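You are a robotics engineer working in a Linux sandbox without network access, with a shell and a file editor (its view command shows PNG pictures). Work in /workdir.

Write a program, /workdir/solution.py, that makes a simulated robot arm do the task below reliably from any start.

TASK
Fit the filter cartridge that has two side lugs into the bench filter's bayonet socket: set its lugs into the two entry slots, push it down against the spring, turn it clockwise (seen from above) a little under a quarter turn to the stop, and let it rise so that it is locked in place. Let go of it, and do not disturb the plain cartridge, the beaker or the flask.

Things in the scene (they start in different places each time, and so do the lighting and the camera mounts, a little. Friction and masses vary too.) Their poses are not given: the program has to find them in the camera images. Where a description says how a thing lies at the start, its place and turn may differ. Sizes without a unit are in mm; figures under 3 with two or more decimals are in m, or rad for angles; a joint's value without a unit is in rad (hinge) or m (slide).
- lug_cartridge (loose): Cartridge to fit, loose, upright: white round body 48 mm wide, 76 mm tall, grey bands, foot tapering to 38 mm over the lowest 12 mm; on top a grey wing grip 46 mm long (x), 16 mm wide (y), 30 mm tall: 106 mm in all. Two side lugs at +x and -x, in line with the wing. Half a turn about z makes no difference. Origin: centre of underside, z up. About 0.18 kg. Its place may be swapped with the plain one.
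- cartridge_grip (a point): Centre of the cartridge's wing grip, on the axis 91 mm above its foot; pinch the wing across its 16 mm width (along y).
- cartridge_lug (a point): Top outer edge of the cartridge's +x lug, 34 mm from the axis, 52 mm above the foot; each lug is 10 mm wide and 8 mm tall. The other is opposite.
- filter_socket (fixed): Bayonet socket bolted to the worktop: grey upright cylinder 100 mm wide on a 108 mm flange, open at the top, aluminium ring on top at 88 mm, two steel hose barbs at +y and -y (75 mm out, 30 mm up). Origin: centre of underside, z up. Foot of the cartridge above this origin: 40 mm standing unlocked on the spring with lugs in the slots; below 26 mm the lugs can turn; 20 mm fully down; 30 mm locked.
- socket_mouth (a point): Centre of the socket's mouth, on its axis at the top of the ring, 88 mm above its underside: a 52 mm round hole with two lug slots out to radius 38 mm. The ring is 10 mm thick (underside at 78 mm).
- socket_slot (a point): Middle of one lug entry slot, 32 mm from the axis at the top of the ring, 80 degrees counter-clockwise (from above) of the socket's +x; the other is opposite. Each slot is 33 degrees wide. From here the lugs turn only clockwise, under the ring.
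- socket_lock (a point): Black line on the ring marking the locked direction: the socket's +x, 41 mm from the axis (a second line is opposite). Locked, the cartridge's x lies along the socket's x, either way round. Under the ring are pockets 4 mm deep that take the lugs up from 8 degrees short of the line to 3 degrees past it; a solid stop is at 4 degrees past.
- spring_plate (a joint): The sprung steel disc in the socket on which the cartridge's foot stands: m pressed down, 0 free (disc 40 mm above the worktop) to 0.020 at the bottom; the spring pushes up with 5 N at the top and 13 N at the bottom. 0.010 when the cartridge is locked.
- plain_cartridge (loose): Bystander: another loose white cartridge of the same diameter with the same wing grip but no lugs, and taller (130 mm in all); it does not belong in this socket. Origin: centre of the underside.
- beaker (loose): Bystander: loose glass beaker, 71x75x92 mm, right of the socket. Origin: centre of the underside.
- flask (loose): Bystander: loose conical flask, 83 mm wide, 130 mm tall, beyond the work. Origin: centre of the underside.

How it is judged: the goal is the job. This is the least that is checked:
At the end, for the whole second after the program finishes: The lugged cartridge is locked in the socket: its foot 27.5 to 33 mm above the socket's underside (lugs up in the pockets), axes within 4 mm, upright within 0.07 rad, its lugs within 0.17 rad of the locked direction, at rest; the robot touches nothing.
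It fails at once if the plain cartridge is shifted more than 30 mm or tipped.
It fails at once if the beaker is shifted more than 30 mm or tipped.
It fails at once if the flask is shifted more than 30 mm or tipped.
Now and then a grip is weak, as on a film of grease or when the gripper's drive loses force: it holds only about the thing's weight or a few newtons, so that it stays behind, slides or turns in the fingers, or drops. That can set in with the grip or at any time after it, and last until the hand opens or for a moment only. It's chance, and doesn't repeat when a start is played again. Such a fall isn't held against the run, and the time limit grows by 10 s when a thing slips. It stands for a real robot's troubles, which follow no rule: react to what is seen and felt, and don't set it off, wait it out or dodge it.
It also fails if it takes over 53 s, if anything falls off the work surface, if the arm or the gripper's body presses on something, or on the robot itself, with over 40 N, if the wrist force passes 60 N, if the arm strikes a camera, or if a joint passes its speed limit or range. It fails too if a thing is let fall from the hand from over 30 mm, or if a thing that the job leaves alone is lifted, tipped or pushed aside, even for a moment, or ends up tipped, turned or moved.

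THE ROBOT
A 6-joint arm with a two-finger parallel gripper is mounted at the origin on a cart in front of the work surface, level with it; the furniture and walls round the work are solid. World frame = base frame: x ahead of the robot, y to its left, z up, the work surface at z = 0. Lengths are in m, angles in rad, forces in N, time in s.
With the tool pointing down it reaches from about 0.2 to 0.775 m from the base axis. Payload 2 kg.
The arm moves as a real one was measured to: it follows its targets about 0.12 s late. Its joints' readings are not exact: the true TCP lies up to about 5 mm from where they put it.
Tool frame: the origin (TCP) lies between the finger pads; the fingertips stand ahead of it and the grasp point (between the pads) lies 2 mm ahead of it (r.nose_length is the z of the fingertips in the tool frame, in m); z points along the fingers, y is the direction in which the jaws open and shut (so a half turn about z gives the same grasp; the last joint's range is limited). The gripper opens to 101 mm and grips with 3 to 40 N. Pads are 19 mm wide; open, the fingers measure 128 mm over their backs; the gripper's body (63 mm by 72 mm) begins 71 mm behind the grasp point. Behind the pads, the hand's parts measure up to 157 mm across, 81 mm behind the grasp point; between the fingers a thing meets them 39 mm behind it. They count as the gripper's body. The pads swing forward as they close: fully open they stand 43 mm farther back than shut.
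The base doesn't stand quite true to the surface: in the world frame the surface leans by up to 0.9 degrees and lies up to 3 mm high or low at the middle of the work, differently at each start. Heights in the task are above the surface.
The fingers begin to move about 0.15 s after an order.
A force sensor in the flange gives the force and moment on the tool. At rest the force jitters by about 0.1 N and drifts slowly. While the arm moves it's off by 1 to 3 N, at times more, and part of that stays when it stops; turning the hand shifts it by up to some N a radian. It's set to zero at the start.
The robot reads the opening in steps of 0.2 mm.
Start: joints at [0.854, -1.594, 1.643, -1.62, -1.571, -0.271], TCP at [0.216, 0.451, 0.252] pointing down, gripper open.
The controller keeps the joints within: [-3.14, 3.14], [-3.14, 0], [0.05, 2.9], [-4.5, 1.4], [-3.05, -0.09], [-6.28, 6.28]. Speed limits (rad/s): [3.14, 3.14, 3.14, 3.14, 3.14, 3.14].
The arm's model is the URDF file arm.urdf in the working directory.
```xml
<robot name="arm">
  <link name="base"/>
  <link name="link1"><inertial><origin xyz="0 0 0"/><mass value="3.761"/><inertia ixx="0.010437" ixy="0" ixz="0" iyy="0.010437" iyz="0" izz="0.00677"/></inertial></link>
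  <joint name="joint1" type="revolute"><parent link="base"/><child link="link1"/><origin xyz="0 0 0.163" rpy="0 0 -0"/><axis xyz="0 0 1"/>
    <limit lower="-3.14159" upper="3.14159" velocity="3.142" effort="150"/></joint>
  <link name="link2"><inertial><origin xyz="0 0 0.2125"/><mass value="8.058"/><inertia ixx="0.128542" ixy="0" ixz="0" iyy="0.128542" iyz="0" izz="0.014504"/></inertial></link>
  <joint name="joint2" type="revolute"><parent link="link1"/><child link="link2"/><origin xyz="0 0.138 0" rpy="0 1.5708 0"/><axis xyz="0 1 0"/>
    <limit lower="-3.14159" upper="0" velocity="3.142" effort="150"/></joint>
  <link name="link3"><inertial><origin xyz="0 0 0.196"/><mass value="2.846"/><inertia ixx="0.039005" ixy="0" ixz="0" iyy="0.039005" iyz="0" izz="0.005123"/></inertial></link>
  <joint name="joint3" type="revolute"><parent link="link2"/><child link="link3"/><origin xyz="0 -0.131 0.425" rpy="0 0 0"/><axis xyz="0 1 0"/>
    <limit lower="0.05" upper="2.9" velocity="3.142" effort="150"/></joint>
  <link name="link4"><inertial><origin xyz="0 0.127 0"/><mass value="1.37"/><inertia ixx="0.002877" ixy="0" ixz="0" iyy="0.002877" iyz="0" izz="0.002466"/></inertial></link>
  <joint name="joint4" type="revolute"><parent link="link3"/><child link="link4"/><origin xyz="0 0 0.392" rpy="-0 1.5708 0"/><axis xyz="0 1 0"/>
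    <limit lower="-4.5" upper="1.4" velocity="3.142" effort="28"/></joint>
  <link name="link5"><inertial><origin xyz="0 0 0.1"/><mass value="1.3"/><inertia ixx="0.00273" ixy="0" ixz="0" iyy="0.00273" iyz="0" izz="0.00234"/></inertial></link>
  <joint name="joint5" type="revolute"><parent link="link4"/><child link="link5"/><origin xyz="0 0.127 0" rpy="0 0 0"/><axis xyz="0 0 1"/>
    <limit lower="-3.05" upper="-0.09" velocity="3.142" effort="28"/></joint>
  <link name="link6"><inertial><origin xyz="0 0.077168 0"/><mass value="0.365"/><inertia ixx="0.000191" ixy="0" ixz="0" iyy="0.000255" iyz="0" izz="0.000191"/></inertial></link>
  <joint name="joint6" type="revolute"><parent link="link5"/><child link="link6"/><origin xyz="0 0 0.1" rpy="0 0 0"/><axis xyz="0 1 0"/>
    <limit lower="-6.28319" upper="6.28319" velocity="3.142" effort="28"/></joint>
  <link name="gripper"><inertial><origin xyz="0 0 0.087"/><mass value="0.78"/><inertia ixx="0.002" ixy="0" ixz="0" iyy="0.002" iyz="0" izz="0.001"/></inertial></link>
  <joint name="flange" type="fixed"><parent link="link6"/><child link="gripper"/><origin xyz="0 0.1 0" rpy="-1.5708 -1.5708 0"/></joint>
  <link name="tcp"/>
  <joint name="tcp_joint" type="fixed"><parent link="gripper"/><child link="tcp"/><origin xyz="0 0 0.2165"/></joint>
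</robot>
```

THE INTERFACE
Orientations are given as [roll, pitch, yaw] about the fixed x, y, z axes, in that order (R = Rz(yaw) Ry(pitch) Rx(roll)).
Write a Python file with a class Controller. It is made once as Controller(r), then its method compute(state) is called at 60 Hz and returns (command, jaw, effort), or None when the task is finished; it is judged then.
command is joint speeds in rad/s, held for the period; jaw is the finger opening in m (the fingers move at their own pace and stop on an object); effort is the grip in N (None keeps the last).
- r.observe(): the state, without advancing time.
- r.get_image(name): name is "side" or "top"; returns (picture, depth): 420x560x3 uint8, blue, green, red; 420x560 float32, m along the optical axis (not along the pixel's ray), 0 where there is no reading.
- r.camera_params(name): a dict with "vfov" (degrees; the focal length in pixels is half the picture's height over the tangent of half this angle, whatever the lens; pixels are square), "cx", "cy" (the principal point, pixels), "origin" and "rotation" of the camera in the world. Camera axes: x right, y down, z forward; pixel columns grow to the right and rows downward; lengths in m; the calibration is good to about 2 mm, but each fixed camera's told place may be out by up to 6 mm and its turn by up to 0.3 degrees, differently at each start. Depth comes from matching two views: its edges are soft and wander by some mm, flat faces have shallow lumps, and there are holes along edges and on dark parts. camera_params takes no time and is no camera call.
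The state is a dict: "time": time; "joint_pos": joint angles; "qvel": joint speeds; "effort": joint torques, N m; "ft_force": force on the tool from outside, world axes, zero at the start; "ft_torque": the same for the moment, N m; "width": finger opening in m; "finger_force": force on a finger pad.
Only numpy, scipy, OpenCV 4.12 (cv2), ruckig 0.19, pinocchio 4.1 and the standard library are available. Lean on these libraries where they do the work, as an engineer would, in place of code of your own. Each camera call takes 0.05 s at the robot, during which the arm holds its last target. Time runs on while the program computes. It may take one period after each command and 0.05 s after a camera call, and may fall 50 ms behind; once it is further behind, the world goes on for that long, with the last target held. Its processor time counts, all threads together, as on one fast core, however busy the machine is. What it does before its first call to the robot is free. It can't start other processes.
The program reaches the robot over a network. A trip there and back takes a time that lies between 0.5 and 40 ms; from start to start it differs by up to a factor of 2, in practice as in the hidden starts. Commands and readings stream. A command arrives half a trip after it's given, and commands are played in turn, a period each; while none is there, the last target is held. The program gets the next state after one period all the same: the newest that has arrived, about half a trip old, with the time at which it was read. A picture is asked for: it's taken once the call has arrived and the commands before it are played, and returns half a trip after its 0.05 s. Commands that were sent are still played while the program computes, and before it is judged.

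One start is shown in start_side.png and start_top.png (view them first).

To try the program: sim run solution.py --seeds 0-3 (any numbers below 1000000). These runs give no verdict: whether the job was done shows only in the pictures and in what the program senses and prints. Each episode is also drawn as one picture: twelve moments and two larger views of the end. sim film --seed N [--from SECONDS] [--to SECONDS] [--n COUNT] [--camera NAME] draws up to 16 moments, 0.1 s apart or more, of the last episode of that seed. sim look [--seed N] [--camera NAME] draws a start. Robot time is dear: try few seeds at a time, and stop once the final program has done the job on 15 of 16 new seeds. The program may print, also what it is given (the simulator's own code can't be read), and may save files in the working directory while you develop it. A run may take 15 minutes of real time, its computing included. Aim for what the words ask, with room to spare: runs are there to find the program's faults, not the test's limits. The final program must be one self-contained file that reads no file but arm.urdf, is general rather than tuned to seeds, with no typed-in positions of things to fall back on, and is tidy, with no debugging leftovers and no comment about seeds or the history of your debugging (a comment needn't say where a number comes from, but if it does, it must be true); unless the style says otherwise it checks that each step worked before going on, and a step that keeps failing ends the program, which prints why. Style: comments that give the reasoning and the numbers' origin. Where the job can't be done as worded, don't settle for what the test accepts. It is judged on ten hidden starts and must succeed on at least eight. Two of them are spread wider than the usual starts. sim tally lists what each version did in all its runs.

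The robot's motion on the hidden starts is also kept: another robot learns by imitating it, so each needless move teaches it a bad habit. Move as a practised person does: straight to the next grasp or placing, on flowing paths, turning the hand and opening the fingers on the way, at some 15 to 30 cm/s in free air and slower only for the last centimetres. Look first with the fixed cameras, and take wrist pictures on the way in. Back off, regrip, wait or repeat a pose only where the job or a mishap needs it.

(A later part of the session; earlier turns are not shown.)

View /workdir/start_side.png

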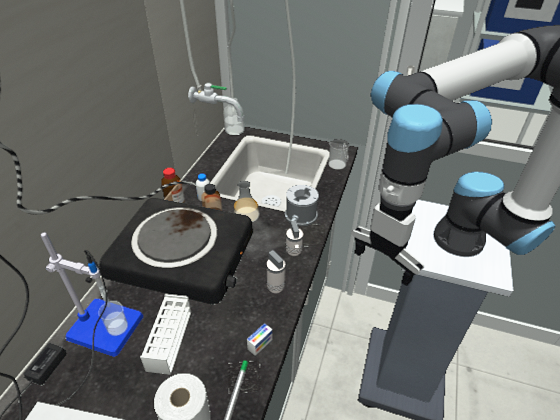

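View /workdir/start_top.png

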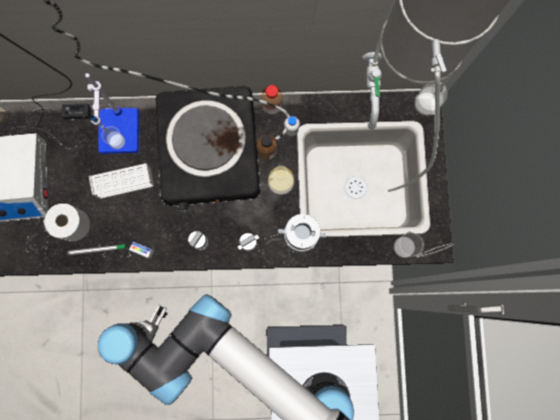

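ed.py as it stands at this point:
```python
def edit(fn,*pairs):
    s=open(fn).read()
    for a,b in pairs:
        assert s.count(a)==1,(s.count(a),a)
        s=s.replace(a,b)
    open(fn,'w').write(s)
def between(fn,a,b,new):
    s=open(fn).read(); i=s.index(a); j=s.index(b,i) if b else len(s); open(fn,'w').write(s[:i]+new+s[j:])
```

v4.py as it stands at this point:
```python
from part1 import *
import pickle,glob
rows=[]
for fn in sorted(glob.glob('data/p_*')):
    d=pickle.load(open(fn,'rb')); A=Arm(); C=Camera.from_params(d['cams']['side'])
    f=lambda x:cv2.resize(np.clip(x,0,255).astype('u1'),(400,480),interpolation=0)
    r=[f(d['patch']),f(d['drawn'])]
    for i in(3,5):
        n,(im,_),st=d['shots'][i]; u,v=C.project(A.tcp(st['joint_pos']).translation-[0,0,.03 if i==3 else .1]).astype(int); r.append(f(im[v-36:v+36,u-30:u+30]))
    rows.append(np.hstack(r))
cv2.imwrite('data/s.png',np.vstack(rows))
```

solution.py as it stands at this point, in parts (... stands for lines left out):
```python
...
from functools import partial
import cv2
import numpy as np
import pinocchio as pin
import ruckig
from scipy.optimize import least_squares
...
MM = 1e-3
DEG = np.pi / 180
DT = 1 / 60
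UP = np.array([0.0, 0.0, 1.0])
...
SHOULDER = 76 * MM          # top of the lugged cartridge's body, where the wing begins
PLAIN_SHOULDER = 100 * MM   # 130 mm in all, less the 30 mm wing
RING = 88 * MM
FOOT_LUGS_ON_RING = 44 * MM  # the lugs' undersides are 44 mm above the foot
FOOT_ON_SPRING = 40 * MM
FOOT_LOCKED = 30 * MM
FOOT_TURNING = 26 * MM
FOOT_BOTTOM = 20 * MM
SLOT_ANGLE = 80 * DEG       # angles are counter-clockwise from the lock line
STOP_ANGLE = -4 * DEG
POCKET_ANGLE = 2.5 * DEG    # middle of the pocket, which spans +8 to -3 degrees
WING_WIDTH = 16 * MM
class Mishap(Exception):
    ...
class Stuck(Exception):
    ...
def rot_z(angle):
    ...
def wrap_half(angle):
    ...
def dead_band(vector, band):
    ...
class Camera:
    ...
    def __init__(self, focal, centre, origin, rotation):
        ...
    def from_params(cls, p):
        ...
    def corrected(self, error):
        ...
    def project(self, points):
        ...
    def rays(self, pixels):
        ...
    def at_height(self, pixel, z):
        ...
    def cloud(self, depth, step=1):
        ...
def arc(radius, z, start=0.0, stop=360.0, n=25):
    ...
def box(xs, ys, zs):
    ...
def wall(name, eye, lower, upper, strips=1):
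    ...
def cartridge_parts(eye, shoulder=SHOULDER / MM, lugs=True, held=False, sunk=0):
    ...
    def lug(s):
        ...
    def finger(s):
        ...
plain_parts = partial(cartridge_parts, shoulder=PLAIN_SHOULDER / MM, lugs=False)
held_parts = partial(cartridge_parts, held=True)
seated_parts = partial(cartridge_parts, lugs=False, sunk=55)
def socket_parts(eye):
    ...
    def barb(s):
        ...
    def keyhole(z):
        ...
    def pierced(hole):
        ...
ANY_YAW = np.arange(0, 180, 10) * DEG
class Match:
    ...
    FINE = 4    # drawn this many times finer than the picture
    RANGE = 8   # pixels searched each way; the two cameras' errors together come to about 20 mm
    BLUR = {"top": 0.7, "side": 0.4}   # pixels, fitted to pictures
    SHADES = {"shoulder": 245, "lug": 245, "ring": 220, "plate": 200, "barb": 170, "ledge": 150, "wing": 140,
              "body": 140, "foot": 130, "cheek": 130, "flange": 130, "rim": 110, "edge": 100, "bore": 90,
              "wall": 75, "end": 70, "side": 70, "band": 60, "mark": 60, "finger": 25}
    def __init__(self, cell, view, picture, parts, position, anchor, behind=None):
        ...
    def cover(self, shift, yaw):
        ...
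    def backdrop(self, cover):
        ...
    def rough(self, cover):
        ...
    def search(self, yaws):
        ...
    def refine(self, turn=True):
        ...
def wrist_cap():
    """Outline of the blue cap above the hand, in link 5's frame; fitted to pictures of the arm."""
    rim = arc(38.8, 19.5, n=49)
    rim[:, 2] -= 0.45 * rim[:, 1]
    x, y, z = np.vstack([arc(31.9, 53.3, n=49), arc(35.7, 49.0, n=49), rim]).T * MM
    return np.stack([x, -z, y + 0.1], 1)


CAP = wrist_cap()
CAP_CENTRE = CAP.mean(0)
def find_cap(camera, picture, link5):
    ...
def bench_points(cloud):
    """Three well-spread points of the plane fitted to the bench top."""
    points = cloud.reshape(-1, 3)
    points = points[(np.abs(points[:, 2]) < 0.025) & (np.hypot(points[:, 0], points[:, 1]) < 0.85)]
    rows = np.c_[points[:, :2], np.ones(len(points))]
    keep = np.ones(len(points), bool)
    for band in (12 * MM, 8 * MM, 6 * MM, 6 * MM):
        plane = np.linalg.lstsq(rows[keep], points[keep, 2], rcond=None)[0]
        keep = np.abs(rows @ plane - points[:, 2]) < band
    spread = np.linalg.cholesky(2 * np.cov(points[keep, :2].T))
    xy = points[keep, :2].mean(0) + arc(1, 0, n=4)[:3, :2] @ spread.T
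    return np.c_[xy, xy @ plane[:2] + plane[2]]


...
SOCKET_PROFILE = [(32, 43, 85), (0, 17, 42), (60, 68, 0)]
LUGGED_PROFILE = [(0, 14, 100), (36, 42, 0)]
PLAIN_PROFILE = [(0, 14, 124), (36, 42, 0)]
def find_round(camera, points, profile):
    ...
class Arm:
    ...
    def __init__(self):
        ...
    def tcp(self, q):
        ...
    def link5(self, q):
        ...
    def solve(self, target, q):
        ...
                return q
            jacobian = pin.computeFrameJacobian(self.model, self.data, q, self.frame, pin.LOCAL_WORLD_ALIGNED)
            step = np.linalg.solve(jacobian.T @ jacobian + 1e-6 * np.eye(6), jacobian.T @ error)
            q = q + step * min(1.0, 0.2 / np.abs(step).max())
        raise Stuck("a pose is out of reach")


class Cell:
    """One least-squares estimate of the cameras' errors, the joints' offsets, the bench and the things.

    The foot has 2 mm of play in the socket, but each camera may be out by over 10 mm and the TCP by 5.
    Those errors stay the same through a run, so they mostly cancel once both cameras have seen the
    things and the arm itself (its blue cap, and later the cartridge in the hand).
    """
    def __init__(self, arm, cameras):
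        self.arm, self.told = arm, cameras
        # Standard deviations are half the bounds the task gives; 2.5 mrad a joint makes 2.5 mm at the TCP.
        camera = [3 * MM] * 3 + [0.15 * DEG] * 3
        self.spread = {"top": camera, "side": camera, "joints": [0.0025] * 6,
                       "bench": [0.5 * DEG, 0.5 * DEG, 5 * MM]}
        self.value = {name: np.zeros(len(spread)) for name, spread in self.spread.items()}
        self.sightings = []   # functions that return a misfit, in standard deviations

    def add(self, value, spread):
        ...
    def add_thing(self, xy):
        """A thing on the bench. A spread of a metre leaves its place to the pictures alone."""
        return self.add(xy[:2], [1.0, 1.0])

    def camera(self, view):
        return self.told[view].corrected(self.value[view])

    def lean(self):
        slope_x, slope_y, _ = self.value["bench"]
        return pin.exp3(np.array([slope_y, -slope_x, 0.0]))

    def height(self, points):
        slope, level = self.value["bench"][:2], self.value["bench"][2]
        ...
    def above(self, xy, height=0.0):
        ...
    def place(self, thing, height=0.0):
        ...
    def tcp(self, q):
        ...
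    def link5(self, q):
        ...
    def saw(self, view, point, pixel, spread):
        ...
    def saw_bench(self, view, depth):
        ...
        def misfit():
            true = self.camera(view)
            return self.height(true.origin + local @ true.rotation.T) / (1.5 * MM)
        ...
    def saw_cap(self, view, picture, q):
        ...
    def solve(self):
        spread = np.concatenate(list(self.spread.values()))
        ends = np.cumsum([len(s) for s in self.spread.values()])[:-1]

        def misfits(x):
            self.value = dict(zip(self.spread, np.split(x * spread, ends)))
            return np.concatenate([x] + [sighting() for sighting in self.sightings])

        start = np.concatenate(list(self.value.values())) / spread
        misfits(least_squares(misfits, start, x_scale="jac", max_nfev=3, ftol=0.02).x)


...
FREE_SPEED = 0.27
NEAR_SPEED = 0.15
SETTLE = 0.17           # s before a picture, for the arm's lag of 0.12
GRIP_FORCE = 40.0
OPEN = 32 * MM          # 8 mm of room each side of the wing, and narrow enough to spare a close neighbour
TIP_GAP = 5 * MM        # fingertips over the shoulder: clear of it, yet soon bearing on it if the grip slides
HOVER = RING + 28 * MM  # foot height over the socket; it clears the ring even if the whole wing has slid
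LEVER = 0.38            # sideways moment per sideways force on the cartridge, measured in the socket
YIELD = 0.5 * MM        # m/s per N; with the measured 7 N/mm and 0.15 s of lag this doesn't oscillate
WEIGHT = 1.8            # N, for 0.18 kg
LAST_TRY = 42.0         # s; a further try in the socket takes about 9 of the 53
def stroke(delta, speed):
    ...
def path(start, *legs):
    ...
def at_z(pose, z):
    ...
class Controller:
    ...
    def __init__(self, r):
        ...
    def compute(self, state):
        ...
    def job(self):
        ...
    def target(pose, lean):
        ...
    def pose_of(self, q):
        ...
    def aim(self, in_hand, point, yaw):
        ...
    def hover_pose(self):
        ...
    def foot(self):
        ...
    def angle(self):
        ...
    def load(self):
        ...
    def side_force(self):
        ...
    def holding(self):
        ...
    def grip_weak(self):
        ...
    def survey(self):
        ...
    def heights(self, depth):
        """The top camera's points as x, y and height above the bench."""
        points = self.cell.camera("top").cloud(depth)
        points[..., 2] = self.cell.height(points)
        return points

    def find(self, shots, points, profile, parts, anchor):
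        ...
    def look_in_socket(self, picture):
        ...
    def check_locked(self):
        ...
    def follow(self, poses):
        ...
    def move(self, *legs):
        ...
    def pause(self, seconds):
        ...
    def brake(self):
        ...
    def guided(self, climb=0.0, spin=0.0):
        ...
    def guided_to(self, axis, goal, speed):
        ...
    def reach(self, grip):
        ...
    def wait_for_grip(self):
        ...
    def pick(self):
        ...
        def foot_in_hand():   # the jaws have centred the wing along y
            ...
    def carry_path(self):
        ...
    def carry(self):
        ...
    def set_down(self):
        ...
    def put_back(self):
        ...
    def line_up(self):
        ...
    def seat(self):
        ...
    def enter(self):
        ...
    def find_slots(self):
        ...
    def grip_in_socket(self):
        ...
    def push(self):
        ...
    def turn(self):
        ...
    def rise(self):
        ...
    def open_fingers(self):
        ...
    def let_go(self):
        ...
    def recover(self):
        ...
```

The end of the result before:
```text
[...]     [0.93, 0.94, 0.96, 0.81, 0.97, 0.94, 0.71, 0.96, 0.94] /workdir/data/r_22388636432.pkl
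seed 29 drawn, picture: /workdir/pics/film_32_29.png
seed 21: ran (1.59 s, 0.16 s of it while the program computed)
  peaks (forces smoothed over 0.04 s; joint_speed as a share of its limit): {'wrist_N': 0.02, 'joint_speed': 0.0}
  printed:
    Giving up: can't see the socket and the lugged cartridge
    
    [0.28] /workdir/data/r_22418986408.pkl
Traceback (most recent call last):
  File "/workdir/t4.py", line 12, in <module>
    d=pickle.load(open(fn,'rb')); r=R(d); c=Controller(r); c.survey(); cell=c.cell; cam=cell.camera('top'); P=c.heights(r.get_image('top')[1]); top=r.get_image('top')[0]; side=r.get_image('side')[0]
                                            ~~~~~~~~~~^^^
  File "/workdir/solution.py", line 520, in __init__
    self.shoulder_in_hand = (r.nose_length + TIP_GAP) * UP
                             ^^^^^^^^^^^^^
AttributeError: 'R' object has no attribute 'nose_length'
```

```bash
cd /workdir; sed -i 's/^class R:/class R:\n    nose_length=.017/' t4.py; cat > t6.py <<'E'
exec(open('t4.py').read().split("for fn in")[0])
ims=[]
for fn in ('data/r_22032295508.pkl','data/r_22418986408.pkl'):
    d=pickle.load(open(fn,'rb')); r=R(d); c=Controller(r)
    try: c.survey()
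    except Stuck as e: print(e)
    cell=c.cell; print(d['cams']['top'],{k:(v*1e3).round(1) for k,v in cell.value.items()})
    P=c.heights(r.get_image('top')[1]); z=cv2.applyColorMap(np.clip((np.nan_to_num(P[...,2])+.01)/.15*255,0,255).astype('u1'),cv2.COLORMAP_TURBO)
    ims.append(np.hstack([r.get_image('top')[0],z,r.get_image('side')[0]]))
    for v in('top','side'): print(bench_points(cell.told[v].cloud(r.get_image(v)[1],4))*1e3)
cv2.imwrite('data/s.png',np.vstack(ims))
E
python3 t6.py
```

View /workdir/data/s.png

```text
can't see the socket and the lugged cartridge
{'vfov': 41.798920653835985, 'cx': 274.2071955477101, 'cy': 213.6623460953274, 'origin': array([0.35, 0.14, 1.71]), 'rotation': array([-3.01, -0.01, -1.55])} {'top': array([-0.3, -0.6, -1.8, -0.3,  0.4,  0.6]), 'side': array([ 0.3, -0.4,  0.3, -0.3, -1. ,  0.4]), 'joints': array([ 0.3,  0.3,  0.2,  0.1, -0.1, -0. ]), 'bench': array([ 1.1, -0.3,  0.7])}
[[ 735.77  168.38   13.27]
 [ 330.75  471.75   15.22]
 [ 330.75 -277.76   18.19]]
[[ 727.54  423.35   -8.55]
 [ 262.16  574.5    -1.57]
 [ 262.16 -112.93    2.24]]
can't see the socket and the lugged cartridge
{'vfov': 41.798920653835985, 'cx': 274.2071955477101, 'cy': 213.6623460953274, 'origin': array([0.35, 0.14, 1.71]), 'rotation': array([-3.01, -0.01, -1.55])} {'top': array([-0.3, -0.6, -1.8, -0.3,  0.4,  0.6]), 'side': array([ 0.3, -0.4,  0.3, -0.3, -1. ,  0.4]), 'joints': array([ 0.3,  0.3,  0.2,  0.1, -0.1, -0. ]), 'bench': array([ 1.1, -0.3,  0.7])}
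[[ 735.77  168.38   13.27]
 [ 330.75  471.75   15.22]
 [ 330.75 -277.76   18.19]]
[[ 727.54  423.35   -8.55]
 [ 262.16  574.5    -1.57]
 [ 262.16 -112.93    2.24]]
```

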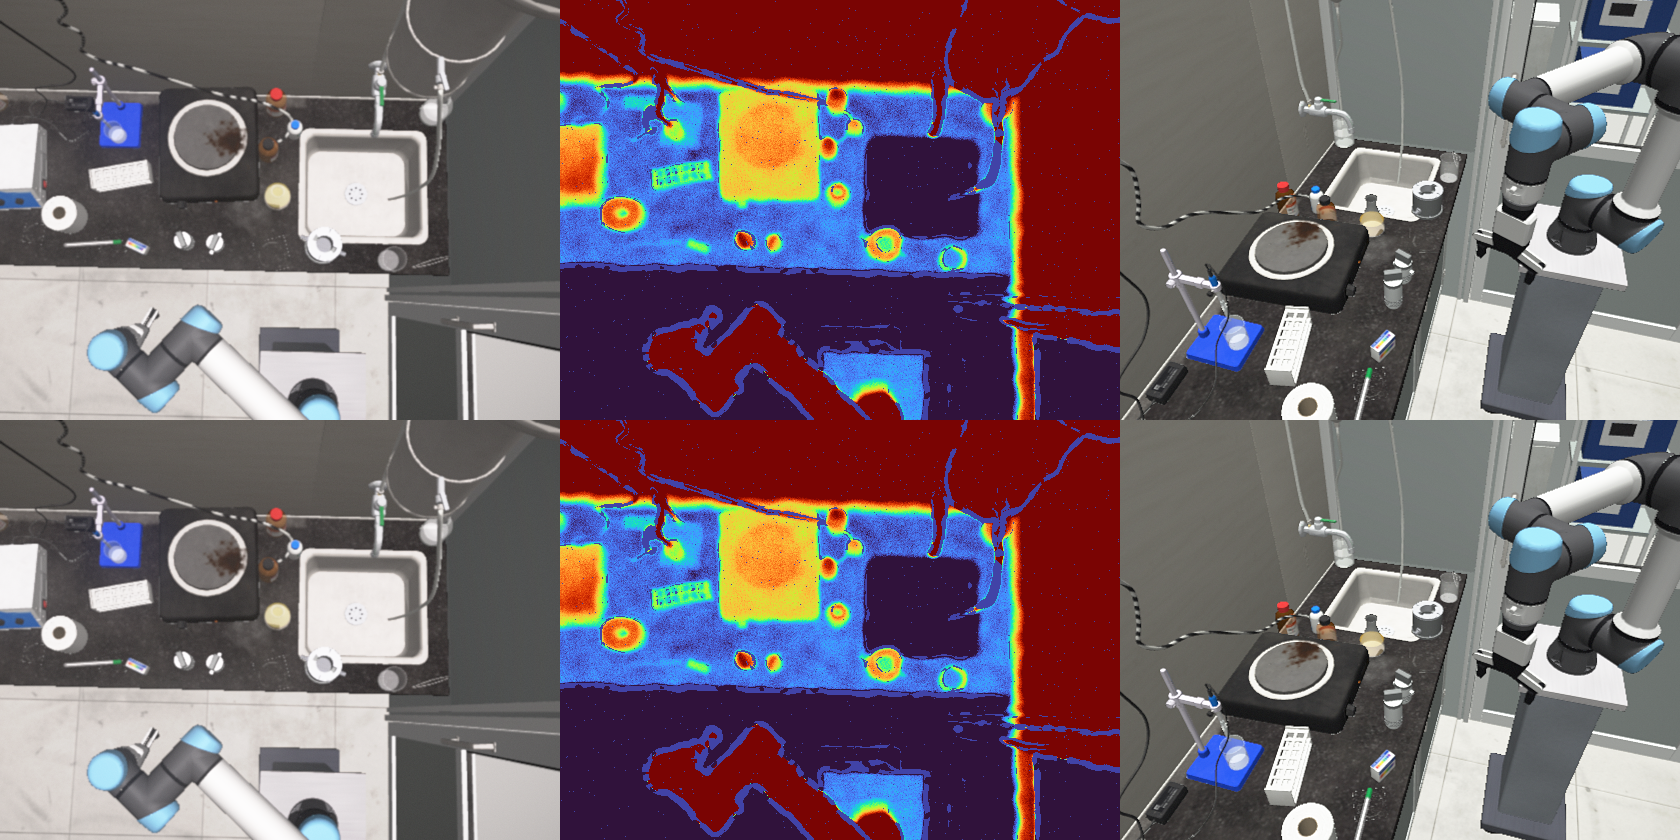

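```bash
cd /workdir; python3 - <<'E'
from ed import *
f='part1.py'
edit(f,('x_scale="jac", max_nfev=3, ftol=0.02','method="lm", ftol=1e-3'),
('''"bench": [0.5 * DEG, 0.5 * DEG, 5 * MM]}''','''"bench": [0.5 * DEG, 0.5 * DEG, 5 * MM], "top depth": [DEPTH_SCALE], "side depth": [DEPTH_SCALE]}'''),
("true.origin + local @ true.rotation.T)","true.origin + self.depth(view, local) @ true.rotation.T)"),
("    def lean(self):",'''    def depth(self, view, reading):
        return reading * (1 + self.value[view + " depth"][0])

    def lean(self):'''),("class Cell:","DEPTH_SCALE = 0.003\n\n\nclass Cell:"),
("< 0.025) &","< 0.035) &"),("(12 * MM, 8 * MM, 6 * MM, 6 * MM)","(15 * MM, 10 * MM, 8 * MM, 6 * MM, 6 * MM)"))
edit('part2.py',('.cloud(depth)','.cloud(self.cell.depth("top", depth))'))
E
cat part1.py part2.py > solution.py
cat > t7.py <<'E'
exec(open('t4.py').read().split("for fn in")[0])
import time
ls=S.least_squares
def spy(*a,**k): spy.o=ls(*a,**k); return spy.o
S.least_squares=spy
C=[];seen=set()
for fn in sorted(glob.glob('data/r_*')):
    d=pickle.load(open(fn,'rb')); k=tuple(d['cams']['top']['origin'])
    if k in seen: continue
    seen.add(k); r=R(d); c=Controller(r); t=time.process_time(); c.survey(); t=time.process_time()-t; cell=c.cell
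    q=d['shots'][2][2]['joint_pos']
    for i in(2,3): cell.saw_cap(d['shots'][i][0],d['shots'][i][1][0],q)
    t1=time.process_time();cell.solve();t1=time.process_time()-t1; C.append(cell); print(len(cell.sightings),round(t,2),round(t1,3),round(spy.o.cost,1),spy.o.x[:23].round(1))
def ev():
    e=0;X=[]
    for cell in C: cell.solve(); o=spy.o; e+=o.cost+.5*np.linalg.slogdet(o.jac.T@o.jac)[1]; X.append(o.x[:23])
    return round(e,1),np.array(X)
for sc in(1e-4,.001,.002,.003,.005):
    for cell in C: cell.spread['top depth']=cell.spread['side depth']=[sc]
    print(sc,ev()[0])
for cell in C: cell.spread['top depth']=cell.spread['side depth']=[.003]
X=ev()[1]; print(X.mean(0),X.std(0))
c0=S.CAP_CENTRE.copy()
for ax in(0,1,2):
  for dz in(-3,-2,-1,0,1,2,3):
    S.CAP_CENTRE=c0+np.eye(3)[ax]*dz*MM; print(ax,dz,ev()[0],end=' | ')
  print()
E
OMP_NUM_THREADS=1 python3 t7.py
```

```text
12 0.42 0.015 4.5 [ 0.1  0.8  0.3  0.4 -0.1 -0.1  0.3  0.2 -0.   0.2  0.6  0.2 -0.  -0.6 -0.2 -0.1  0.   0.   1.3  0.1 -1.5  0.1 -0.7]
12 0.4 0.014 4.9 [ 0.4 -0.8  0.4 -1.2 -0.7 -0.3  0.1  0.5  0.2  0.6 -0.5  0.   0.5  0.1  0.5  0.1 -0.   0.  -1.2 -0.1  1.  -0.2 -0.1]
12 0.43 0.015 7.4 [-0.8 -0.1 -0.5 -0.3  0.4  0.4 -0.5 -1.1  0.7 -1.5  0.7 -1.1  0.3  0.1 -0.2  0.  -0.  -0.   0.4  1.2 -0.5  0.7  0.6]
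12 0.42 0.015 5.1 [-0.8 -0.1 -0.4 -0.1  0.3  0.6  0.6 -0.1  1.  -1.1 -0.7 -0.4  0.4  0.5  0.3  0.   0.   0.  -0.2  0.7  0.2  0.6 -0.1]
12 0.45 0.016 5.7 [-0.  -0.2  0.3 -0.8 -0.1  0.4  0.1 -0.   0.2  0.3 -0.  -0.9  0.5 -0.1 -0.1 -0.  -0.   0.   1.1 -0.7 -0.6  0.4 -1.2]
12 0.43 0.019 6.6 [-0.8 -0.4 -0.5 -0.5  1.5 -0.   0.3  0.3 -0.5  0.1 -1.7 -0.   0.3 -0.2 -0.2 -0.1  0.   0.  -0.7  0.5  0.8  0.6  0.4]
12 0.46 0.017 6.5 [ 1.   0.1  0.6  0.1 -1.4  0.1 -1.2  0.2 -0.5 -0.1  0.9 -1.4  0.2 -0.7 -0.2 -0.1 -0.  -0.   0.6 -0.5 -0.9 -0.1 -0.4]
12 0.42 0.014 4.9 [-0.1  0.1  0.3 -0.5 -0.1  0.3  0.2 -1.   0.3 -0.4 -0.4 -0.5  0.6  0.2  0.3  0.1 -0.   0.  -0.9  0.9  0.6 -0.1  1. ]
11 0.43 0.014 2.9 [ 0.6 -0.9 -0.1 -0.6 -0.7  0.  -0.4  0.3  0.3 -0.2  0.1 -0.3  0.1  0.2  0.1 -0.  -0.   0.   0.6 -0.7 -0.3 -0.3 -0.2]
12 0.4 0.017 4.4 [ 0.5  0.4  0.   0.9 -1.2 -0.  -0.2  0.6 -0.1  0.   0.7 -0.5  0.1 -0.3  0.1 -0.   0.   0.   0.1 -0.8  0.7  0.5 -0.6]
12 0.45 0.016 4.1 [ 0.6 -0.3  0.4 -0.7 -1.   0.1  0.9  0.3 -0.6  0.4  0.1  0.3  0.5 -0.7 -0.  -0.1 -0.   0.   0.5  1.1 -0.1 -0.3  0.1]
11 0.42 0.014 3.6 [-0.   0.1  0.1 -0.6 -0.  -0.1  0.3 -0.1  1.  -0.7 -0.2  0.2  0.2  0.1  0.2  0.  -0.   0.   0.1  1.3 -0.8  0.1 -0.7]
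12 0.39 0.013 5.8 [ 0.4  1.  -0.2  0.7 -0.6 -0.1 -0.6  0.6  0.3  0.4  0.6 -0.8 -0.  -0.6 -0.1 -0.   0.   0.   0.7 -1.2 -0.1  1.  -1.3]
12 0.42 0.018 9.3 [-0.7 -0.8 -1.3 -0.9  0.7  0.3  0.7  0.5  0.9 -0.2 -1.1  0.1  0.4  0.1  0.2  0.  -0.  -0.  -1.2 -0.7  1.7  1.7 -0.5]
12 0.46 0.018 4.0 [ 0.5  0.2  0.1  0.8 -0.2  0.2  0.5  0.2 -0.4 -0.4 -0.9  0.   0.2 -0.5  0.1 -0.1  0.   0.  -0.4 -0.1  0.1 -0.6  1. ]
12 0.45 0.015 6.1 [-0.1  0.6  0.3  0.4 -0.   1.1  0.6 -0.   0.3  0.1 -0.8 -1.   0.3  0.1  0.4 -0.   0.   0.   0.4 -0.6  0.1 -0.2  0.3]
12 0.43 0.018 5.2 [ 0.7 -0.7  0.6 -1.2 -1.3  0.6  0.2  0.5  0.5  0.3  0.3 -0.6  0.4 -0.1  0.4  0.  -0.   0.  -0.1 -0.5 -0.3 -0.4 -0.7]
12 0.48 0.015 5.8 [ 0.5 -0.7  0.4 -1.1 -0.8 -0.2  0.3  0.8  0.3 -0.1  0.5  0.2  0.4 -0.3  0.2 -0.  -0.  -0.   1.1  1.1 -0.8 -0.1 -1.1]
12 0.44 0.017 4.5 [-0.4  0.1 -0.1  0.   0.5 -0.6  1.   0.4  0.5 -0.7 -0.5  1.   0.3 -0.3  0.1 -0.  -0.  -0.   0.7  0.7 -0.4  0.6 -0.8]
12 0.46 0.015 4.6 [ 0.4 -0.5  0.1 -1.1  0.1 -0.7  0.6 -0.5  0.4 -0.  -0.6  0.6  1.  -0.1  0.2  0.  -0.1  0.   0.8 -0.  -0.  -0.1  0.3]
12 0.43 0.018 6.1 [ 0.3  0.   0.6  0.  -0.6 -0.7 -0.1 -0.1  1.  -0.7 -0.2  0.   0.6  0.1  0.7  0.1 -0.   0.   0.  -1.5  0.1  0.3 -0.5]
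0.0001 1420.9
0.001 1415.9
0.002 1412.0
0.003 1413.1
0.005 1421.1
[ 0.12 -0.1   0.07 -0.3  -0.25  0.05  0.17  0.11  0.27 -0.18 -0.15 -0.24  0.36 -0.15  0.12 -0.01 -0.01  0.    0.18  0.   -0.05  0.21 -0.24] [0.53 0.52 0.44 0.66 0.71 0.44 0.52 0.48 0.48 0.53 0.68 0.58 0.23 0.32 0.24 0.05 0.02 0.   0.71 0.82 0.71 0.53 0.66]
0 -3 1425.9 | 0 -2 1417.4 | 0 -1 1413.1 | 0 0 1413.1 | 0 1 1417.4 | 0 2 1425.9 | 0 3 1438.7 | 
1 -3 1430.8 | 1 -2 1422.5 | 1 -1 1416.6 | 1 0 1413.1 | 1 1 1412.1 | 1 2 1413.5 | 1 3 1417.4 | 
2 -3 1409.1 | 2 -2 1406.5 | 2 -1 1407.8 | 2 0 1413.1 | 2 1 1422.4 | 2 2 1435.6 | 2 3 1452.8 |
```

```bash
cd /workdir; python3 - <<'E'
from ed import *
f='part1.py'
edit(f,("DEPTH_SCALE = 0.003\n\n\n",""),('''"bench": [0.5 * DEG, 0.5 * DEG, 5 * MM], "top depth": [DEPTH_SCALE], "side depth": [DEPTH_SCALE]}''',
'''"bench": [0.5 * DEG, 0.5 * DEG, 5 * MM],
                       "top depth": [0.0025], "side depth": [0.0025]}   # scale errors; their size is from trials'''),
("y + 0.1], 1)","y + 98.3 * MM], 1)"),
("        # Standard deviations are half the bounds the task gives; 2.5 mrad a joint makes 2.5 mm at the TCP.\n","        # Standard deviations, about half the bounds the task gives; 2.5 mrad a joint makes some 2.5 mm at the TCP.\n"),
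("[0.5 * DEG, 0.5 * DEG, 5 * MM],","[0.5 * DEG, 0.5 * DEG, 5 * MM],   # two slopes, and the level at the base"))
E
cat part1.py part2.py > solution.py; cat solution.py dev_tail.py > dev.py; OMP_NUM_THREADS=1 python3 t4.py | tail -3
cat solution.py dev_tail.py > f_back.py; cat >> f_back.py <<'E'
_e=Base.enter
def e(s):
    if not getattr(s,'done',0): s.done=1; raise Mishap('injected')
    yield from _e(s)
Controller.enter=e
E
sim run f_back.py --seeds 21; cat part2.py
```

```text
[34.55  0.84  0.84 86.    0.8   0.76 33.9   0.46  0.22  0.32  0.36  0.37  0.48 -0.68 -0.22 -1.12] 
 [43.06  0.94  0.96 98.06  0.96  0.95 43.13  0.58  0.5   0.6   0.58  0.59  0.95  0.42  0.34  0.75] 
 [38.78  0.9   0.93 92.72  0.92  0.89 38.71  0.51  0.4   0.43  0.45  0.5   0.85 -0.09  0.02 -0.16]
seed 21: ran (24.17 s, 0.49 s of it while the program computed)
  peaks (forces smoothed over 0.04 s; joint_speed as a share of its limit): {'wrist_N': 9.16, 'joint_speed': 0.55}
  printed:
    Mishap: injected
    The cartridge is locked.
    pick 2.9 Fz4.1 hand[-0.38  0.   98.26] | carry 5.1  | line_up 5.3 sh[ 0.03 -0.  ] c[0.14 0.05] | seat 5.3 dz0.0 xy[-0.14 -0.05] | seen None | recover 11.1  | pick 12.3 Fz3.7 hand[-0.59  0.   98.13] | carry 14.6  | line_up 14.7 sh[0.01 0.01] c[0.09 0.03] | seat 17.6 dz-0.1 xy[ 0.42 -2.17] | push 18.1  | turn 20.7 ang-78.5 xy[-0.07  0.02] | rise 21.6 foot30.0 | seen [30.13 -0.93]
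    [0.86, 0.94, 0.92, 0.81, 0.9, 0.89, 0.77, 0.49, 0.76, 0.79, 0.89] /workdir/data/r_22499247046.pkl
seed 21 drawn, picture: /workdir/pics/film_34_21.png
1 run


# ---------------------------------------------------------------------------------------- motion

FREE_SPEED = 0.27
NEAR_SPEED = 0.15
SETTLE = 0.17           # s before a picture, for the arm's lag of 0.12
GRIP_FORCE = 40.0
OPEN = 32 * MM          # 8 mm of room each side of the wing, and narrow enough to spare a close neighbour
TIP_GAP = 5 * MM        # fingertips over the shoulder: clear of it, yet soon bearing on it if the grip slides
HOVER = RING + 28 * MM  # foot height over the socket; it clears the ring even if the whole wing has slid
LEVER = 0.38            # sideways moment per sideways force on the cartridge, measured in the socket
YIELD = 0.5 * MM        # m/s per N; with the measured 7 N/mm and 0.15 s of lag this doesn't oscillate
WEIGHT = 1.8            # N, for 0.18 kg
LAST_TRY = 42.0         # s; a further try in the socket takes about 9 of the 53


def stroke(delta, speed):
    """Per-tick steps of one straight, jerk-limited move of (x, y, z, yaw)."""
    length = max(np.linalg.norm(delta[:3]), abs(delta[3]) * 0.15, 1e-6)   # a radian counts as 15 cm
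    request, trajectory = ruckig.InputParameter(1), ruckig.Trajectory(1)
    request.target_position = [length]
    request.max_velocity, request.max_acceleration, request.max_jerk = [speed], [0.7], [5.0]
    ruckig.Ruckig(1).calculate(request, trajectory)
    times = np.linspace(0, trajectory.duration, int(trajectory.duration / DT) + 2)
    return np.diff([trajectory.at_time(t)[0][0] for t in times])[:, None] * delta / length


def path(start, *legs):
    """Poses, tick by tick, along legs of (end, speed, rounding).

    Each stroke begins before the last has ended, so that their corner is cut within `rounding`.
    """
    steps = last = np.zeros((0, len(start)))
    origin = start
    for end, speed, rounding in legs:
        new = stroke(end - start, speed)
        n = min(min(np.searchsorted(np.linalg.norm(s[:, :3], axis=1).cumsum(), rounding), len(s) // 2)
                for s in (last[::-1], new))
        steps = np.vstack([steps[:len(steps) - n], steps[len(steps) - n:] + new[:n], new[n:]])
        start, last = end, new
    return origin + steps.cumsum(0)


def at_z(pose, z):
    return np.r_[pose[:2], z, pose[3:]]


class Controller:
    """Each step is a generator that yields once a tick. `pose` is the TCP's target: x, y, z, yaw."""

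    def __init__(self, r):
        self.r, self.arm = r, Arm()
        self.state = r.observe()
        self.cell = Cell(self.arm, {view: Camera.from_params(r.camera_params(view)) for view in ("top", "side")})
        self.q = np.array(self.state["joint_pos"])
        self.lean = np.eye(3)
        self.pose = self.pose_of(self.q)
        self.home, self.velocity = self.pose.copy(), np.zeros_like(self.pose)
        self.jaw = self.state["width"]
        self.wrench, self.tare = np.zeros(6), np.zeros(6)
        self.shoulder_in_hand = (r.nose_length + TIP_GAP) * UP

        self.first_side = None                      # the side picture before anything moved
        self.obstacles = None                       # x, y and height of whatever stands on the bench
        self.socket = self.lock_yaw = None          # key in the cell, and yaw of the lock line
        self.lugged = self.lugged_yaw = None        # the same for the cartridge on the bench
        self.seated = None                          # its foot height and yaw, if it was last seen in the socket
        self.foot_in_hand = self.slide = None       # how it sits in the hand; key of its slide in the fingers
        self.has_slid = self.in_socket = False
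        self.datum = None                           # the TCP's z with the foot at bench level
        self.felt_height = False                    # has the spring confirmed the datum?
        self.correction = np.zeros(2)               # sideways move still to be made on the way in
        self.carried = None                         # the poses of the last carry
        self.steps = self.job()

    def compute(self, state):
        self.state = state
        self.wrench += 0.6 * (np.r_[state["ft_force"], state["ft_torque"]] - self.wrench)
        before = self.pose.copy()
        # The hand eases into standing square to the bench, which leans a little.
        self.lean = pin.exp3(0.05 * pin.log3(self.cell.lean() @ self.lean.T)) @ self.lean
        try:
            next(self.steps)
            speed = (self.arm.solve(self.target(self.pose, self.lean), self.q) - self.q) / DT
        except StopIteration:
            return None
        except Stuck as reason:
            print("Giving up:", reason)
            return None
        self.velocity = (self.pose - before) / DT
        speed *= min(1.0, 2.5 / max(np.abs(speed).max(), 1e-9))
        self.q = self.q + speed * DT
        return speed, self.jaw, GRIP_FORCE

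    def job(self):
        self.survey()
        for _ in range(5):
            try:
                if self.seated is None:
                    yield from self.pick()
                    yield from self.carry()
                    yield from self.line_up()
                    yield from self.seat()
                else:
                    yield from self.grip_in_socket()
                yield from self.push()
                yield from self.turn()
                yield from self.rise()
                yield from self.let_go()
                self.check_locked()
                print("The cartridge is locked.")
                return
            except Mishap as reason:
                print("Mishap:", reason)
                yield from self.recover()
                if self.state["time"] > LAST_TRY:
                    raise Stuck("no time for another try")
        raise Stuck("five tries have failed")

    # ---- poses and senses

    @staticmethod
    def target(pose, lean):
        return pin.SE3(lean @ rot_z(pose[3]) @ np.diag([1.0, -1.0, -1.0]), pose[:3].copy())

    def pose_of(self, q):
        tcp = self.arm.tcp(q)
        return np.r_[tcp.translation, np.arctan2(tcp.rotation[1, 0], tcp.rotation[0, 0])]

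    def aim(self, in_hand, point, yaw):
        """The pose that truly brings a point of the hand to `point`, with the least turn to `yaw`."""
        pose, q = np.r_[point, self.pose[3] + wrap_half(yaw - self.pose[3])], self.q
        for _ in range(3):
            q = self.arm.solve(self.target(pose, self.cell.lean()), q)
            true = self.cell.tcp(q)
            pose[:3] += point - true.act(in_hand)
            pose[3] += wrap_half(yaw - np.arctan2(true.rotation[1, 0], true.rotation[0, 0]))
        return pose

    def hover_pose(self):
        return self.aim(self.foot_in_hand(), self.cell.place(self.socket, HOVER), self.lock_yaw + SLOT_ANGLE)

    def foot(self):
        """Height of the foot, from the joints' readings."""
        return self.pose_of(self.state["joint_pos"])[2] - self.datum

    def angle(self):
        """Measured angle of the hand from the lock line, from -50 to 130 degrees."""
        return wrap_half(self.pose_of(self.state["joint_pos"])[3] - self.lock_yaw - 40 * DEG) + 40 * DEG

    def load(self):
        """Upward force on the cartridge, apart from the hand's."""
        return self.wrench[2] - self.tare[2]

    def side_force(self):
        """From the moment, because the sideways force reading shifts by some N as the hand turns."""
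        moment = self.wrench[3:] - self.tare[3:]
        return np.array([-moment[1], moment[0]]) / LEVER

    def holding(self):
        return self.jaw < WING_WIDTH and self.state["width"] > WING_WIDTH / 2

    def grip_weak(self):
        return self.state["finger_force"] < 0.7 * GRIP_FORCE   # a sound grip reads about 35 N

    # ---- looking

    def survey(self):
        """The first look: bench, arm, socket and both cartridges, in both cameras."""
        cell = self.cell
        shots = {view: self.r.get_image(view) for view in ("top", "side")}
        for view, (picture, depth) in shots.items():
            cell.saw_bench(view, depth)
            cell.saw_cap(view, picture, self.state["joint_pos"])
        cell.solve()
        self.first_side = shots["side"][0]
        points = self.heights(shots["top"][1])
        self.socket, self.lock_yaw = self.find(shots, points, SOCKET_PROFILE, socket_parts, RING)
        self.lugged, self.lugged_yaw = self.find(shots, points, LUGGED_PROFILE, cartridge_parts, SHOULDER)
        if self.socket is None or self.lugged is None:
            raise Stuck("can't see the socket and the lugged cartridge")
        # The plain cartridge is one more mark common to both cameras.
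        self.find(shots, points, PLAIN_PROFILE, plain_parts, PLAIN_SHOULDER)
        cell.solve()
        points[..., 2] = cv2.medianBlur(np.nan_to_num(points[..., 2]).astype(np.float32), 5)
        points = points[::2, ::2].reshape(-1, 3)
        other = np.linalg.norm(points[:, :2] - cell.value[self.lugged], axis=1) > 45 * MM
        self.obstacles = points[other & (points[:, 2] > 0.02) & (points[:, 2] < 0.2)]

    def heights(self, depth):
        """The top camera's points as x, y and height above the bench."""
        points = self.cell.camera("top").cloud(self.cell.depth("top", depth))
        points[..., 2] = self.cell.height(points)
        return points

    def find(self, shots, points, profile, parts, anchor):
        """Add a standing thing to the cell; gives its key and yaw, or None twice."""
        cell, camera = self.cell, self.cell.camera("top")
        for pixel in find_round(camera, points, profile):
            top = Match(cell, "top", shots["top"][0], parts, cell.above(camera.at_height(pixel, anchor)), anchor)
            if top.search(ANY_YAW).refine().score > 0.6:
                break
        else:
            return None, None
        thing = cell.add_thing(top.seen_at)
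        cell.saw("top", partial(cell.place, thing, anchor), top.pixel, 0.25)
        side = Match(cell, "side", shots["side"][0], parts, cell.place(thing), anchor).search([top.yaw]).refine()
        if side.score < 0.65 or abs(side.yaw - top.yaw) > 5 * DEG:   # partly hidden from the side
            return thing, top.yaw
        cell.saw("side", partial(cell.place, thing, anchor), side.pixel, 0.3)
        return thing, (top.yaw + side.yaw) / 2

    def look_in_socket(self, picture):
        """Foot height and yaw of the cartridge if it stands in the socket, else None."""
        cell, guess = self.cell, (FOOT_LOCKED + FOOT_ON_SPRING) / 2
        match = Match(cell, "side", picture, seated_parts, cell.place(self.socket, guess), SHOULDER, self.first_side)
        if match.search(ANY_YAW).refine().score < 0.7:
            return None
        shoulder = cell.place(self.socket, guess + SHOULDER)
        per_mm = match.camera.project(shoulder + MM * UP) - match.camera.project(shoulder)
        height = match.shift @ per_mm / (per_mm @ per_mm)
        if np.linalg.norm(match.shift - height * per_mm) > 2.5 or abs(height) > 15:
            return None
        return guess + height * MM, match.yaw

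    def check_locked(self):
        seen = self.look_in_socket(self.r.get_image("side")[0])
        # Seen from the side, the cartridge's 2 mm of play passes for 1.5 mm of height; rise() has felt it finer.
        if seen is None or abs(seen[0] - FOOT_LOCKED) > 4 * MM or abs(wrap_half(seen[1] - self.lock_yaw)) > 10 * DEG:
            raise Mishap("the picture doesn't show the cartridge locked")

    # ---- moves

    def follow(self, poses):
        for pose in poses:
            self.pose = pose.copy()
            yield

    def move(self, *legs):
        yield from self.follow(path(self.pose, *legs))

    def pause(self, seconds):
        for _ in range(round(seconds / DT)):
            yield

    def brake(self):
        velocity = self.velocity
        for share in np.linspace(1, 0, int(np.linalg.norm(velocity[:3]) / 2.0 / DT) + 2)[1:]:
            self.pose = self.pose + share * velocity * DT
            yield

    def guided(self, climb=0.0, spin=0.0):
        """One tick in the socket: climb and spin as asked, and give way to sideways force."""
        if not self.holding():
            raise Mishap("the cartridge has left the fingers")
        # Speeding up is gentle; slowing down is at once, since it may be the answer to a contact.
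        climb = np.clip(climb, min(self.velocity[2], 0) - 0.4 * DT, max(self.velocity[2], 0) + 0.4 * DT)
        self.pose[:2] += dead_band(self.side_force(), 1.0) * YIELD * DT
        self.pose[2:4] += climb * DT, spin * DT
        yield

    def guided_to(self, axis, goal, speed):
        """A short guided move of z (axis 2) or yaw (axis 3) that slows into its goal."""
        while abs(left := goal - self.pose[axis]) > speed * DT / 5:
            rate = np.copysign(min(speed, np.sqrt(8 * speed * abs(left)), abs(left) / DT), left)
            yield from (self.guided(climb=rate) if axis == 2 else self.guided(spin=rate))

    def reach(self, grip):
        """Come down over the wing, and order the fingers shut as the hand arrives."""
        self.jaw = OPEN
        # 60 mm up, the fingertips pass 10 mm over the plain cartridge.
        over = at_z(grip, grip[2] + 60 * MM)
        if np.linalg.norm(grip[:2] - self.pose[:2]) < 15 * MM:
            over[2] = self.pose[2]
        poses = path(self.pose, (over, FREE_SPEED, 0), (grip, NEAR_SPEED, 35 * MM))
        yield from self.follow(poses[:-6])
        self.jaw = 0.0   # the fingers take 0.15 s to start
        yield from self.follow(poses[-6:])
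        yield from self.pause(SETTLE)

    def wait_for_grip(self):
        """Wait until the fingers pinch the wing at full force; a grip that stays weak is taken once more."""
        for renewed in (False, True):
            firm = 0
            for _ in range(30):
                on_wing = abs(self.state["width"] - WING_WIDTH) < 3 * MM
                firm = firm + 1 if on_wing and not self.grip_weak() else 0
                if firm >= 3:
                    return
                # The tips swing forward as they close; should they meet the shoulder, the hand gives way.
                self.pose[2] += max(self.state["ft_force"][2] - 10.0, 0.0) * 0.25 * MM * DT
                yield
            if renewed or not on_wing:
                raise Mishap("no firm grip on the wing")
            yield from self.open_fingers()
            self.jaw = 0.0

    # ---- the job's steps

    def pick(self):
        cell, lugged = self.cell, self.lugged
        self.in_socket = False
        grip = self.aim(self.shoulder_in_hand, cell.place(lugged, SHOULDER), self.lugged_yaw)
        self.datum = grip[2]
        yield from self.reach(grip)
        # While the fingers close, the cap shows where the hand really is, and so how the wing sits in it.
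        q = self.state["joint_pos"]
        for view in ("top", "side"):
            cell.saw_cap(view, self.r.get_image(view)[0], q)
        cell.solve()
        self.slide = slide = cell.add(np.zeros(3), [0.7 * MM, 0.3 * MM, 0.5 * MM])
        wing = SHOULDER + 15 * MM

        def foot_in_hand():   # the jaws have centred the wing along y
            return cell.tcp(q).actInv(cell.place(lugged, wing)) * [1, 0, 1] + wing * UP + cell.value[slide]
        self.foot_in_hand = foot_in_hand
        yield from self.wait_for_grip()

    def carry_path(self):
        """The lowest arc to the socket that keeps the cartridge 22 mm over whatever it passes."""
        hover = self.hover_pose()
        low, high = np.sort([self.pose[:2], hover[:2]], axis=0)
        near = self.obstacles[np.all((self.obstacles[:, :2] > low - 0.05) & (self.obstacles[:, :2] < high + 0.05), 1)]
        for extra in np.arange(0, 0.1, 0.02):
            lift = (at_z(self.pose, self.datum + HOVER + extra), FREE_SPEED, 0)
            for legs in ([lift, (hover, FREE_SPEED, 0.06)],
                         [lift, (at_z(hover, hover[2] + extra), FREE_SPEED, 0.06), (hover, NEAR_SPEED, 0.06)]):
                poses = path(self.pose, *legs)
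                away = poses[np.linalg.norm(poses[:, :2] - self.pose[:2], axis=1) > 3 * MM][::3]
                under = np.linalg.norm(away[:, None, :2] - near[:, :2], axis=2) < 44 * MM   # the lugs, and 10 mm
                if not np.any(under & (away[:, 2:3] - self.datum < near[:, 2] + 22 * MM)):
                    return poses
        return poses   # the highest arc clears the tallest loose thing, 130 mm, with 66 to spare

    def carry(self):
        start, self.carried, weak_for = self.pose.copy(), self.carry_path(), 0
        self.has_slid = False
        for pose in self.carried:
            if not self.holding():
                raise Mishap("the cartridge has left the fingers")
            weak_for = weak_for + DT if self.grip_weak() else 0
            self.has_slid |= self.grip_weak()
            # Still over its place, it's best put down again; further on, the socket is the nearest safe place.
            if weak_for > 0.12 and np.linalg.norm(pose[:2] - start[:2]) < 5 * MM:
                yield from self.brake()
                yield from self.set_down()
                raise Mishap("the grip went weak in the lift")
            self.pose = pose.copy()
            yield

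    def set_down(self):
        """Back to the bench, slowly from the height at which a cartridge that has slid could meet it."""
        yield from self.move((at_z(self.pose, min(self.pose[2], self.datum + 26 * MM)), NEAR_SPEED, 0))
        while self.holding() and self.pose[2] > self.datum:
            if self.state["ft_force"][2] > 3.0:   # take back what the lagging arm has yet to do
                yield from self.move((at_z(self.pose, self.datum + self.foot()), NEAR_SPEED, 0))
                return
            self.pose[2] -= 14 * MM * DT
            yield

    def put_back(self):
        """Retrace the carry and stand the cartridge where it was, to be gripped afresh."""
        bench = self.carried[0]
        over = at_z(bench, self.carried[:, 2].max())
        yield from self.move((at_z(self.pose, over[2]), NEAR_SPEED, 0), (over, FREE_SPEED, 0.01))
        self.datum, self.in_socket = bench[2], False
        yield from self.set_down()

    def line_up(self):
        """One side picture of the cartridge over the socket takes out most of the remaining error."""
        cell, foot_in_hand = self.cell, self.foot_in_hand
        yield from self.pause(SETTLE)
        self.tare = self.wrench.copy()
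        picture, q = self.r.get_image("side")[0], self.r.observe()["joint_pos"]
        match = Match(cell, "side", picture, held_parts, cell.tcp(q).act(foot_in_hand()), SHOULDER, self.first_side)
        match.search([self.pose[3]]).refine(turn=False)
        self.has_slid |= match.score < 0.6 or np.linalg.norm(match.shift) > 1.5   # a sound grip shows under 1 pixel
        if self.has_slid:
            cell.spread[self.slide] = [2 * MM, 0.3 * MM, 15 * MM]
        if match.score > 0.5:
            cell.saw("side", lambda: cell.tcp(q).act(foot_in_hand() - SHOULDER * UP), match.pixel, 0.2)
            cell.solve()
        hover = self.hover_pose()
        self.datum, self.correction = hover[2] - HOVER, hover[:2] - self.pose[:2]

    def seat(self):
        """Lower the foot through the mouth and the lugs into the slots, until the spring bears it."""
        self.in_socket = True
        yield from self.enter()
        touch, sweeps = None, 0
        while touch is None or touch - self.foot() < 1.5 * MM:   # only the spring gives way like this
            if self.load() > 10.0:
                sweeps += 1
                if sweeps > 2:
                    raise Mishap("the lugs stay on the ring")
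                yield from self.find_slots()
            if self.foot() < FOOT_LOCKED:
                raise Mishap("the spring wasn't felt")
            touch = None if self.load() < 3.0 else touch or self.foot()   # it starts at 5 N
            # A hard contact overshoots by about 2 N per mm/s (measured), so the lugs go in slowly.
            yield from self.guided(climb=-13 * MM)
        self.datum += touch - FOOT_ON_SPRING
        self.felt_height = abs(touch - FOOT_ON_SPRING) < 3 * MM
        if self.grip_weak() or (self.has_slid and self.cell.value[self.slide][2] > 8 * MM):
            raise Mishap("the grip has slipped and needs renewing")

    def enter(self):
        """Lower the body into the mouth, to where the lugs are 3 mm over the ring."""
        wall_push, centred, held_up = np.zeros(2), False, 0
        while (ordered := self.pose[2] - self.datum) > FOOT_LUGS_ON_RING + 3 * MM:
            speed = np.interp(ordered / MM, [47, 54, 90, 104], [13, 32, 32, 80]) * MM
            if self.has_slid and ordered < RING + 12 * MM:
                speed = min(speed, 15 * MM)
            if self.load() > 7.0:   # on the taper this passes as the hand gives way sideways
                speed, held_up = (7.0 - self.load()) * 0.2 * MM, held_up + 1
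                if held_up > 60:
                    raise Mishap("the foot won't go into the mouth")
            # Pushed aside by the wall, the body is at the edge of its 2 mm of play; the lugs need the middle.
            if ordered < RING:
                wall_push += dead_band(self.side_force(), 0.5)
            if ordered < 62 * MM and not centred:
                centred = True
                self.correction += 1.5 * MM * wall_push / max(np.linalg.norm(wall_push), 2.0)
            self.pose[:2] += 0.15 * self.correction
            self.correction *= 0.85
            yield from self.guided(climb=-speed)

    def find_slots(self):
        """The lugs stand on the ring: bear on them lightly and turn to and fro until they drop in."""
        level, middle = self.foot(), self.pose[3]
        for _ in range(20):
            yield from self.guided(climb=(self.load() - 8.0) * 0.25 * MM)
        for end in middle + np.array([7, -7, 14, -14]) * DEG:
            while abs(end - self.pose[3]) > 0.3 * DEG:
                if self.load() < 3.0 or self.foot() < level - 1.5 * MM:
                    return
                yield from self.guided((self.load() - 8.0) * 0.25 * MM, np.copysign(0.15, end - self.pose[3]))
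        raise Mishap("the lugs don't find the slots")

    def grip_in_socket(self):
        foot, yaw = self.seated
        grip = self.aim(self.shoulder_in_hand, self.cell.place(self.socket, foot + SHOULDER), yaw)
        self.datum, self.in_socket, self.felt_height = grip[2] - foot, True, False
        yield from self.reach(grip)
        self.tare = self.wrench - WEIGHT * np.r_[UP, 0, 0, 0]
        yield from self.wait_for_grip()
        off_slots = wrap_half(self.lock_yaw + SLOT_ANGLE - yaw)
        if foot > FOOT_ON_SPRING + 2 * MM or (foot > FOOT_ON_SPRING - 4 * MM and abs(off_slots) > 8 * DEG):
            yield from self.guided_to(2, self.pose[2] + 4 * MM, 0.03)   # it stands on the ring
            yield from self.guided_to(3, self.pose[3] + off_slots, 0.8)
            self.has_slid, self.correction = False, np.zeros(2)
            yield from self.seat()

    def push(self):
        """Down to the middle of the 6 mm in which the lugs can turn; the arm itself gives 0.8 mm."""
        if self.felt_height:
            for _ in self.guided_to(2, self.datum + FOOT_BOTTOM + 2 * MM, 0.035):
                if self.load() > 20.0:
                    break
                yield
            else:
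                return
        # The height isn't sure, so the bottom is felt for; the spring alone never passes 13 N.
        while self.load() < 17.0:
            if self.foot() < FOOT_BOTTOM - 10 * MM:
                raise Mishap("the bottom wasn't felt")
            yield from self.guided(climb=-np.interp(self.pose[2] - self.datum, [0.024, 0.03], [0.007, 0.015]))
        if self.foot() > FOOT_LOCKED:
            raise Mishap("the cartridge won't go down")
        self.datum += self.foot() - FOOT_BOTTOM
        yield from self.guided_to(2, self.datum + FOOT_BOTTOM + 1.5 * MM, 0.02)

    def turn(self):
        """Clockwise to the stop, then back to the middle of the pockets, which end a degree short of it."""
        start, lead, width = self.pose[3], self.angle() - self.pose[3], self.state["width"]
        # Friction takes about 0.1 N m (measured). A weak grip can't give much more: the wing prises it open.
        while self.wrench[5] - self.tare[5] < 0.3 and self.state["width"] < width + 1 * MM:
            if self.angle() < STOP_ANGLE - 10 * DEG:
                raise Mishap("the stop wasn't felt")
            # It starts gently in case the lugs aren't under the ring, and creeps for the last 3 degrees.
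            turned, to_go = start - self.pose[3], self.pose[3] + lead - STOP_ANGLE - 3 * DEG
            yield from self.guided(spin=-min(1.2, np.sqrt(0.03 + 4.0 * max(min(turned, to_go), 0))))
        met = self.angle()
        if met > STOP_ANGLE + 7 * DEG:
            yield from self.guided_to(3, met - lead + 3 * DEG, 0.4)
            raise Mishap("the turn is blocked before the stop")
        # The pictures give the angle to about a degree, so a stop felt far from there is mostly give in the grip.
        yield from self.guided_to(3, POCKET_ANGLE + np.clip(met - STOP_ANGLE, -DEG, 2 * DEG) - lead, 0.4)

    def rise(self):
        """Let the spring lift it until the lugs take the load: at 30 mm in the pockets, at 26 beside them."""
        while self.load() > 5.0 and self.foot() < FOOT_LOCKED + 7 * MM:
            yield from self.guided(climb=np.interp(self.pose[2] - self.datum, [0.027, 0.0288], [0.015, 0.004]))
        if not FOOT_LOCKED - 2 * MM < self.foot() < FOOT_LOCKED + 6 * MM:
            raise Mishap("the lugs haven't risen into the pockets")

    def open_fingers(self):
        self.jaw = OPEN
        for _ in range(60):
            if self.state["width"] > OPEN - 4 * MM:
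                return
            yield
        raise Stuck("the fingers don't open")

    def let_go(self):
        yield from self.open_fingers()
        yield from self.move((at_z(self.pose, self.pose[2] + 60 * MM), NEAR_SPEED, 0))
        yield from self.pause(0.1)

    def recover(self):
        """Leave the cartridge where it stands safely, and see where that is."""
        yield from self.brake()
        if self.holding() and self.in_socket and self.foot() > FOOT_LUGS_ON_RING + 10 * MM:
            yield from self.put_back()   # it isn't far enough in to stand
        elif self.holding() and self.in_socket:
            # Let go under load, the spring would throw it out.
            while self.holding() and self.load() > 4.0 and self.foot() < FOOT_LUGS_ON_RING + 6 * MM:
                yield from self.guided(climb=8 * MM)
        yield from self.open_fingers()
        # The fingertips must stand clear of the wing for the side camera.
        clear = self.datum + (FOOT_LUGS_ON_RING if self.in_socket else 0.0) + 45 * MM
        yield from self.move((at_z(self.pose, max(self.pose[2], clear)), NEAR_SPEED, 0))
        yield from self.pause(SETTLE)
        cell, picture = self.cell, self.r.get_image("side")[0]
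        self.seated = self.look_in_socket(picture)
        if self.seated is not None:
            return
        match = Match(cell, "side", picture, cartridge_parts, cell.place(self.lugged), SHOULDER)
        if match.search(ANY_YAW).refine().score > 0.72 and np.linalg.norm(match.shift) < 5:
            self.lugged, self.lugged_yaw = cell.add_thing(match.seen_at), match.yaw
            cell.saw("side", partial(cell.place, self.lugged, SHOULDER), match.pixel, 0.3)
            return
        # It has gone elsewhere: the arm leaves the top camera's view.
        yield from self.move((at_z(self.pose, self.home[2]), FREE_SPEED, 0), (self.home, FREE_SPEED, 0.03))
        yield from self.pause(SETTLE)
        shots = {view: self.r.get_image(view) for view in ("top", "side")}
        points = self.heights(shots["top"][1])
        self.lugged, self.lugged_yaw = self.find(shots, points, LUGGED_PROFILE, cartridge_parts, SHOULDER)
        if self.lugged is None:
            raise Stuck("the cartridge isn't standing anywhere in reach")
        cell.solve()
```

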